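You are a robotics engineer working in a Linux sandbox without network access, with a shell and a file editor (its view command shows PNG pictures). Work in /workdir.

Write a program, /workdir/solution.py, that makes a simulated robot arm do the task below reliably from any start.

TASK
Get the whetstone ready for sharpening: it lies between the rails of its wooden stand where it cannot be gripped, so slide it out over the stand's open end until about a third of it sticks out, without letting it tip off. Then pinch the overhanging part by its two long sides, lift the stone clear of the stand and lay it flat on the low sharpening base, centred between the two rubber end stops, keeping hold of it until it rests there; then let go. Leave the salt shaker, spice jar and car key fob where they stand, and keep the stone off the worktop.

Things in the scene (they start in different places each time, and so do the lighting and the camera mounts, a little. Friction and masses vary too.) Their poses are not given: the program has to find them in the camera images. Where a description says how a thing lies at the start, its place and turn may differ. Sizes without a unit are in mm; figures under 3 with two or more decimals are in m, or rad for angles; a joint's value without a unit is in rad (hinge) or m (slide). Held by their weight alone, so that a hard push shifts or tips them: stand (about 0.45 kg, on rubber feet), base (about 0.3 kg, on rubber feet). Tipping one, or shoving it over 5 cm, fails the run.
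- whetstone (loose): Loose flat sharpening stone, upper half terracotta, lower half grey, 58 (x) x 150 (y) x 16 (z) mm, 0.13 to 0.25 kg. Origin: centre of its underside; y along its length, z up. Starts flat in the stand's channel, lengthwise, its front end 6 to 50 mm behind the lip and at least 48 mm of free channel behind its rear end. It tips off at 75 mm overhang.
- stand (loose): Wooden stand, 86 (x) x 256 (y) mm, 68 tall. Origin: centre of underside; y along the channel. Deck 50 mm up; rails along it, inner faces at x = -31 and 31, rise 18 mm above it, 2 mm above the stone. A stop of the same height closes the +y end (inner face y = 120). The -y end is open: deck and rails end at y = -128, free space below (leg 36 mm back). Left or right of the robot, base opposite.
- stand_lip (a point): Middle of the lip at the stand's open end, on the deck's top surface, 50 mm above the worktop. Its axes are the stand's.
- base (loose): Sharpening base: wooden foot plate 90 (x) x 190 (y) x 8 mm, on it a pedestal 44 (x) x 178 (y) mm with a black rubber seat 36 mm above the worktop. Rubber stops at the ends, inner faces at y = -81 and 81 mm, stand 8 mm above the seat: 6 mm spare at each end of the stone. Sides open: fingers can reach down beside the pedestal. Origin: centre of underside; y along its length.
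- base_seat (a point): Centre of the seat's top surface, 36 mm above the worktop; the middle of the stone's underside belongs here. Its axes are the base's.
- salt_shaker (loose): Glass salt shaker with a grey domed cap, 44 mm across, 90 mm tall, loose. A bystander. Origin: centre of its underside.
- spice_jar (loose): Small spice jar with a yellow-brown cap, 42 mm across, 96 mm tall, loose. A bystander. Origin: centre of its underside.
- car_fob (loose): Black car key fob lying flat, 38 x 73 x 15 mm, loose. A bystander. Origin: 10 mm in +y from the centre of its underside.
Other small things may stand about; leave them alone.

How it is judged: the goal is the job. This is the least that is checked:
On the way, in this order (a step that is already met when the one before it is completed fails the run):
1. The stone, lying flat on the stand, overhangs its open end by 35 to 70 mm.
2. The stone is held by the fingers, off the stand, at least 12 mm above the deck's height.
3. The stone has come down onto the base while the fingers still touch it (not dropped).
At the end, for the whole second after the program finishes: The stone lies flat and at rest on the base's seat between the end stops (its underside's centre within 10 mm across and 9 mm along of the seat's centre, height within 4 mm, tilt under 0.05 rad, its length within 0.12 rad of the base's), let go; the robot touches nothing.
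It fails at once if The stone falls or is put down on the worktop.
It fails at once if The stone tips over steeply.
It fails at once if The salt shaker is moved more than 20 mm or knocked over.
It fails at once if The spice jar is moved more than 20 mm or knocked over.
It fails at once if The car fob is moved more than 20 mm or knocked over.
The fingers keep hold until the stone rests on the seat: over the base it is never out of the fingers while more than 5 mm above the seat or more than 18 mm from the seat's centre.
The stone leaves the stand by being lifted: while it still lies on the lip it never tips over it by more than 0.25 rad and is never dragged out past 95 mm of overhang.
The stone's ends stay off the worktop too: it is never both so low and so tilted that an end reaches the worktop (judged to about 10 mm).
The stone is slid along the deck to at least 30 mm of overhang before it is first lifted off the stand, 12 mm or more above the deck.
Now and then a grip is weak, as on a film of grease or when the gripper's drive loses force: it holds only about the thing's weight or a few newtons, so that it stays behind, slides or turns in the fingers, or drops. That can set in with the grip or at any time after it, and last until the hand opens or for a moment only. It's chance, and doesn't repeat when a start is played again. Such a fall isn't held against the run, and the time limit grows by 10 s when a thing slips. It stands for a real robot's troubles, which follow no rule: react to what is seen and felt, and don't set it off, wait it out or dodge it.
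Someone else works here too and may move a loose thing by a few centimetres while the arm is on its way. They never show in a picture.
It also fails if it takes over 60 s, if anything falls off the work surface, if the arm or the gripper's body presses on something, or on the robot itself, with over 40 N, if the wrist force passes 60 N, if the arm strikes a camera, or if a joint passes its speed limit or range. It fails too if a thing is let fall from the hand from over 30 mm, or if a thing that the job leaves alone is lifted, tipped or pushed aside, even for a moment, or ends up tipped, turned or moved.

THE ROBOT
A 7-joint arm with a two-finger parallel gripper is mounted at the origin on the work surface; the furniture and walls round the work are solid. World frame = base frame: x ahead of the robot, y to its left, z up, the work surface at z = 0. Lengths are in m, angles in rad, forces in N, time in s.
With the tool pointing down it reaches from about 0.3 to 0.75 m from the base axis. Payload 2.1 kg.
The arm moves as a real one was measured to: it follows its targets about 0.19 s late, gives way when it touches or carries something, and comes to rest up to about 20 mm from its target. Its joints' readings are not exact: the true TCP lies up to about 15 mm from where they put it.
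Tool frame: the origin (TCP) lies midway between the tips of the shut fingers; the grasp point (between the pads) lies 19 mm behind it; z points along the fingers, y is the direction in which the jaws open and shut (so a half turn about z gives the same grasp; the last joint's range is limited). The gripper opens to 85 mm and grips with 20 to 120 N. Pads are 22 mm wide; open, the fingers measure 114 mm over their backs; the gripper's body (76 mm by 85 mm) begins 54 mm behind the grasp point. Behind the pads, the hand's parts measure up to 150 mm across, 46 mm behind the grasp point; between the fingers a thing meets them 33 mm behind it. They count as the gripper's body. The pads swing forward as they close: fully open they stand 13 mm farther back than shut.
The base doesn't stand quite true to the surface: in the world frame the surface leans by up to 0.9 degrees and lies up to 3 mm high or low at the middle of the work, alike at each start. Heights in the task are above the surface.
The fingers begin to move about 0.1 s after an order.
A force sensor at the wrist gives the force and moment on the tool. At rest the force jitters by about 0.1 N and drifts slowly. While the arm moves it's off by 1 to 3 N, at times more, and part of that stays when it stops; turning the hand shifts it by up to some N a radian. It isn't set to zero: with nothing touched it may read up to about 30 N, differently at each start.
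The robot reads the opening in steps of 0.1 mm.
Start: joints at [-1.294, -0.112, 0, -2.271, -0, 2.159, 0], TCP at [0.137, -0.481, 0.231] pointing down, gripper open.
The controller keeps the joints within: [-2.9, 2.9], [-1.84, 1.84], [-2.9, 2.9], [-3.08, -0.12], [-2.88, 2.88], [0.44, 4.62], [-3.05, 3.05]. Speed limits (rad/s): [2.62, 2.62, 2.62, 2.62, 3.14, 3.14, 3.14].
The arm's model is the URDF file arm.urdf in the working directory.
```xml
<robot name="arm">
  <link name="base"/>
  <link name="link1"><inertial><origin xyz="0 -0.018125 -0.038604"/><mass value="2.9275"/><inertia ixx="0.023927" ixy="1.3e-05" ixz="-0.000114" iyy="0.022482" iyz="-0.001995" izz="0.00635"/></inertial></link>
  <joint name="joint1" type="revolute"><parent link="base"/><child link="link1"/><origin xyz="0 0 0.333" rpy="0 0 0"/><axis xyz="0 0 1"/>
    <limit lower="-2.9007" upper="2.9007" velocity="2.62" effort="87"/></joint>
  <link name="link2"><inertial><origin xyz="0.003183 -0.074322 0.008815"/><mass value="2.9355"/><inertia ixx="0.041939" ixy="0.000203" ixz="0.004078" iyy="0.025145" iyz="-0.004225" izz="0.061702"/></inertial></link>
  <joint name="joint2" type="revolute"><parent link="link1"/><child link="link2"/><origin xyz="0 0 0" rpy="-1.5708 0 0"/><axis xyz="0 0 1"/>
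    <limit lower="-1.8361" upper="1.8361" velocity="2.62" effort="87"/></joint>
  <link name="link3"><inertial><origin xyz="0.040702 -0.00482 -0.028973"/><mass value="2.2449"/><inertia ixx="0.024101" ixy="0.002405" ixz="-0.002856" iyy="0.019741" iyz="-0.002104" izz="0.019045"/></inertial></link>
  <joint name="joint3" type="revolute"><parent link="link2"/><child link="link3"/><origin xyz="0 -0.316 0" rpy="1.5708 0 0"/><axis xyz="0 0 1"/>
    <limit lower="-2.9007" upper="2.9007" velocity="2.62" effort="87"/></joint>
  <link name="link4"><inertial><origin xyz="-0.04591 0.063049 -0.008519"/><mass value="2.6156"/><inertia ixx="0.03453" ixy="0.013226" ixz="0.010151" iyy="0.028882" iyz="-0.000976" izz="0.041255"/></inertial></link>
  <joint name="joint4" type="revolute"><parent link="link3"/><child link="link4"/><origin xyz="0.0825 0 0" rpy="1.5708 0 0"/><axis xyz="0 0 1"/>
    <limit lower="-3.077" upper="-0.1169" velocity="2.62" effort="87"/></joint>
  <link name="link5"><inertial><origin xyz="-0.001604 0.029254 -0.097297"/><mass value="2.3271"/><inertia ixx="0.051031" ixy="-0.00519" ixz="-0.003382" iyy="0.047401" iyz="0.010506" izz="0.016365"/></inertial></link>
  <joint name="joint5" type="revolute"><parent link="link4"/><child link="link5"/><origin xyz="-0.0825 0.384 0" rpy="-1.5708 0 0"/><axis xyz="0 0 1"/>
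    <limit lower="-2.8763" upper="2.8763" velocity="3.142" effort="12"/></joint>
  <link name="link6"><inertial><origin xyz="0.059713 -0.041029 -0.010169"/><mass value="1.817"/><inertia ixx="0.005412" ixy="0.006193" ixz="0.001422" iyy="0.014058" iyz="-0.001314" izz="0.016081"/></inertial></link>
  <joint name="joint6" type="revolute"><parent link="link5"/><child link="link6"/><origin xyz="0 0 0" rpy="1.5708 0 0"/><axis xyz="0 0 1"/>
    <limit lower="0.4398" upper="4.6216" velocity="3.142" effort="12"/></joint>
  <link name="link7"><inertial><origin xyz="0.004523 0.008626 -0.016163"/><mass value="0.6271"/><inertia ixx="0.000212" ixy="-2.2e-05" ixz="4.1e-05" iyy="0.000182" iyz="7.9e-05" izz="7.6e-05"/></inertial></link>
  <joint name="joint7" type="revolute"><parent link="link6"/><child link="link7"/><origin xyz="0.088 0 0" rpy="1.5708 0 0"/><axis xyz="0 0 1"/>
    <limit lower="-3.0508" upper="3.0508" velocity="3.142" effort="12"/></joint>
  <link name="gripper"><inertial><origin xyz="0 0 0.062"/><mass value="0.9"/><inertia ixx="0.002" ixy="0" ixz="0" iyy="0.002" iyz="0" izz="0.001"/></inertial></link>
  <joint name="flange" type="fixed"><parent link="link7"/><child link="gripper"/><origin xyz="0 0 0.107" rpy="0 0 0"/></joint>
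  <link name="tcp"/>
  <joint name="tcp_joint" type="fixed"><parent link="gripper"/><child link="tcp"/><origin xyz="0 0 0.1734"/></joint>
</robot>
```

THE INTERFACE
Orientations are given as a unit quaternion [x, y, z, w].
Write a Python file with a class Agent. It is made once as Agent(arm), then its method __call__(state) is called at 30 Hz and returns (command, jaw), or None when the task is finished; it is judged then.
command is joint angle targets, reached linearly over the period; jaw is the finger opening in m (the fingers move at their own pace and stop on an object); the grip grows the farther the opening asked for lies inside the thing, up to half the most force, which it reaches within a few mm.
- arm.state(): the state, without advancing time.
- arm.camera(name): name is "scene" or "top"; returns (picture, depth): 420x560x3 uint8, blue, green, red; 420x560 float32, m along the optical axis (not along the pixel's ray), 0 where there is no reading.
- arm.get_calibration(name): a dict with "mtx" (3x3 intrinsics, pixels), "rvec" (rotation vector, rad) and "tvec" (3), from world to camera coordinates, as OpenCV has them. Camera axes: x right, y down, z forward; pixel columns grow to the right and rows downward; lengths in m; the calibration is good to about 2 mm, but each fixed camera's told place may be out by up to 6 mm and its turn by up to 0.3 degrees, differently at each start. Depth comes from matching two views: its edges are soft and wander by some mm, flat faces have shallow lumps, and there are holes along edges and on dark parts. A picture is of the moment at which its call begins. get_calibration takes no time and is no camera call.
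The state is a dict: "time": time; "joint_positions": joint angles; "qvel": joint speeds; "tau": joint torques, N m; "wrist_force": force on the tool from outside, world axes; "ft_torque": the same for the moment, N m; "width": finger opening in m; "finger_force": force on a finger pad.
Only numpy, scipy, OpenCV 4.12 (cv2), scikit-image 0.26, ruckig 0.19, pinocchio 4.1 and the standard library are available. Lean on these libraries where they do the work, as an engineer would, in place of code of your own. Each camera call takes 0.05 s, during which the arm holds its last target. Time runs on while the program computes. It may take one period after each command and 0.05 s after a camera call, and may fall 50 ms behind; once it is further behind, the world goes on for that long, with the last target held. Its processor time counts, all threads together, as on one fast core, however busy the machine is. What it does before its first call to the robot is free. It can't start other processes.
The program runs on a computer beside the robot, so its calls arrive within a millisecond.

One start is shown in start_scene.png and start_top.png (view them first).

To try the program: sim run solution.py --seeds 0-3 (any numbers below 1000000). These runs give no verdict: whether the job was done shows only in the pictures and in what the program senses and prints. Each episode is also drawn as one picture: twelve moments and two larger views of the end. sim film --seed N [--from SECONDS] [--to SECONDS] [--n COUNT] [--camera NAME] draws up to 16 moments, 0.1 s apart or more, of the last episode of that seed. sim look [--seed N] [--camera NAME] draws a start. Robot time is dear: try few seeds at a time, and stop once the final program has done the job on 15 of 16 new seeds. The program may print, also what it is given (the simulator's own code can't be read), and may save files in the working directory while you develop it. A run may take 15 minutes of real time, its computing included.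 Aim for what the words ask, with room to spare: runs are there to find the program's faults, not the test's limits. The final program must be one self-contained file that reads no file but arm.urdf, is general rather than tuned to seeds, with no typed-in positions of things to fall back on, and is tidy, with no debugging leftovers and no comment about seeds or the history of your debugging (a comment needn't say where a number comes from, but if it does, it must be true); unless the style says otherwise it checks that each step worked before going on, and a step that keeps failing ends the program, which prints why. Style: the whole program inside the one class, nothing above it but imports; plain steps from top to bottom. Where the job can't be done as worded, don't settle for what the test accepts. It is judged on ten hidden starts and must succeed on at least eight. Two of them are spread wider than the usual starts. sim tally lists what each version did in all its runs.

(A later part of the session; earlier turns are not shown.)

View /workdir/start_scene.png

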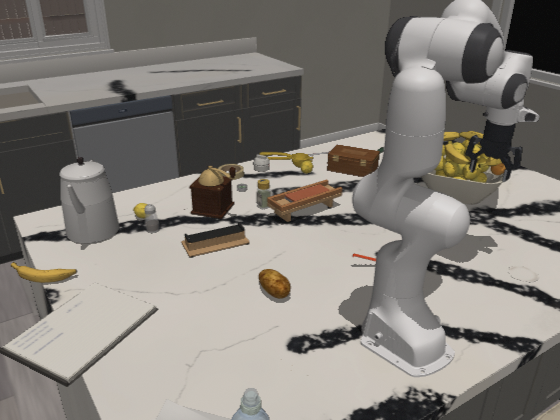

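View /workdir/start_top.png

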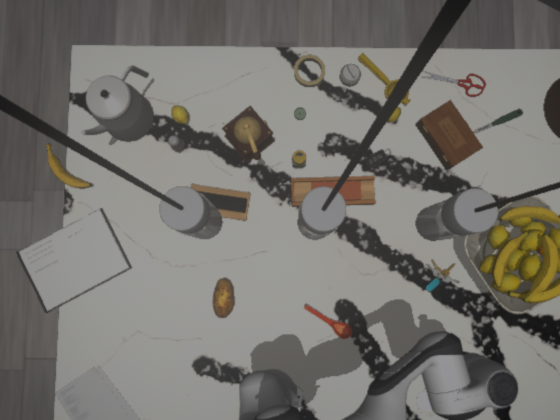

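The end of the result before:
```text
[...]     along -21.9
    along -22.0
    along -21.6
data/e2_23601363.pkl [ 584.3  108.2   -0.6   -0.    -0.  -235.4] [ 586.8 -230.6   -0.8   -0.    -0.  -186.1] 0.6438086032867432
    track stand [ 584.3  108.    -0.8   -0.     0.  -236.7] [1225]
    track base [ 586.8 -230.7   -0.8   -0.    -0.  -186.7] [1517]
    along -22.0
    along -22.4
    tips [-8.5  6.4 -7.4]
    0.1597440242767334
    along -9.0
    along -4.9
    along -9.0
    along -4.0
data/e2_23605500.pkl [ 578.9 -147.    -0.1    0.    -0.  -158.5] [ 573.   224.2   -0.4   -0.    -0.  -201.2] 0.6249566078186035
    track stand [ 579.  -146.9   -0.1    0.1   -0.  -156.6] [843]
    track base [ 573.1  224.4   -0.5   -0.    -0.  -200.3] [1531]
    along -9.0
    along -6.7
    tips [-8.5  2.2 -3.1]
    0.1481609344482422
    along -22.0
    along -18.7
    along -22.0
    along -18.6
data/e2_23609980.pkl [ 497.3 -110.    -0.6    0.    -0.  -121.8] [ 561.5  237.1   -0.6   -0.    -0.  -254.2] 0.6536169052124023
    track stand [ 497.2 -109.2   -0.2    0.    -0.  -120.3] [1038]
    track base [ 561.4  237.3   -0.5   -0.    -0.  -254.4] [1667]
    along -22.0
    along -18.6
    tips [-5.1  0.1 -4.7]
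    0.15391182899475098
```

```bash
cd /workdir; cat solution.py devtail.py > dev.py; sim run dev.py --seeds 4-5
```

```text
seed 4: ran (27.61 s, 1.34 s of it while the program computed)
  peaks (forces smoothed over 0.04 s; joint_speed as a share of its limit): {'wrist_N': 7.96, 'joint_speed': 0.6}
  printed:
      0.2 along -46.0
      0.2 along -44.8553
      0.2 along -48.0
      0.2 along -46.8868
      4.6 track stand [ 489.5  182.3   -1.3   -0.     0.  -217.6] [1325]
      4.6 along -47.0
      4.6 along -47.1056
      4.6 tips [-12.9   7.5  -3.5]
      6.9 deck True [ 0.5 94.1 54.5]
     10.2 push False
     13.3 track stand [ 489.   182.6   -1.2   -0.    -0.  -215.4] [1136, 748]
     13.3 along 50.0
     13.3 along 50.9054
     13.3 overhang 50.9054
     16.7 grip False 0.0572 62.4498 [-2.9 -0.2  1.9]
     18.4 in hand [ 5.1  0.3  1.8 43.2 -8.9 33. ] 447.8685
     18.4 track base [ 461.9 -169.9    0.1    0.    -0.  -164.2] [2066]
     21.3 in hand [  1.2  -1.7   0.4 -35.7  21.9   9.5] 373.9818
     21.3 track base [ 462.4 -171.    -0.3    0.    -0.  -158.4] [657]
     21.3 over base [  1.4  -1.   66.5 -36.1  18.4   6.4]
     23.4 touchdown True [-0.8  0.2 37.2  0.4  1.   2. ]
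     23.8 in hand [ 0.2 -0.7 -0.1 -5.5 11.5  0.9] 385.1649
     23.8 seated [-0.5 -0.6 37.2 -5.2 12.1  2.9]
     26.2 final [ 1.9  0.  35.8 16.7 42.8 25.3]
    data/r_224017257.pkl
seed 5: ran (28.96 s, 1.36 s of it while the program computed)
  peaks (forces smoothed over 0.04 s; joint_speed as a share of its limit): {'wrist_N': 8.11, 'joint_speed': 0.51}
  printed:
      0.2 along -37.0
      0.2 along -36.5039
      0.2 along -37.0
      0.2 along -36.4646
      4.1 track stand [ 489.8 -190.6   -0.7    0.    -0.  -107.8] [892]
      4.1 along -38.0
      4.1 along -35.1073
      4.1 tips [ 3.1  9.  -3.8]
      6.4 deck True [ 0.4 86.7 51.1]
      9.7 push False
     12.7 track stand [ 490.  -190.6   -0.7    0.    -0.  -112.7] [864, 865]
     12.7 along 46.0
     12.7 along 55.4367
     12.7 overhang 55.4367
     16.1 grip False 0.0569 63.8889 [-0.3 -0.  -1.1]
     17.8 in hand [  8.1   2.    1.2 -51.8   9.8   1.3] 105.8312
     17.8 track base [ 551.4  172.4   -0.8   -0.    -0.  -230.4] [1861]
     21.2 in hand [-10.3  -1.3  -3.7  67.9  11.8 -12.5] 328.5381
     21.2 track base [ 550.4  172.9   -0.4   -0.    -0.  -231. ] [976]
     21.2 over base [ -8.4  -1.7  61.7  68.1   9.2 -13.8]
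     22.4 in hand [ -1.4  -1.2  -0.2 -17.2  26.9  14.2] 371.0196
     22.4 track base [ 550.1  172.8   -0.4   -0.    -0.  -223. ] [1009]
     22.4 over base [ -0.5  -1.1  55.  -17.3  29.1   4.7]
     24.8 touchdown True [-0.8 -0.4 35.4 -0.5  1.   1.4]
     25.2 in hand [-1.3 -0.9  1.4 28.5 22.3  3.7] 435.4773
     25.2 seated [-1.4 -1.  37.3 29.  21.4  5. ]
     27.6 final [-2.2 -1.6 37.1 13.3 42.5 -0. ]
    data/r_224018845.pkl
seed 4 drawn, picture: /workdir/pics/film_15_4.png
seed 5 drawn, picture: /workdir/pics/film_15_5.png
2 run
```

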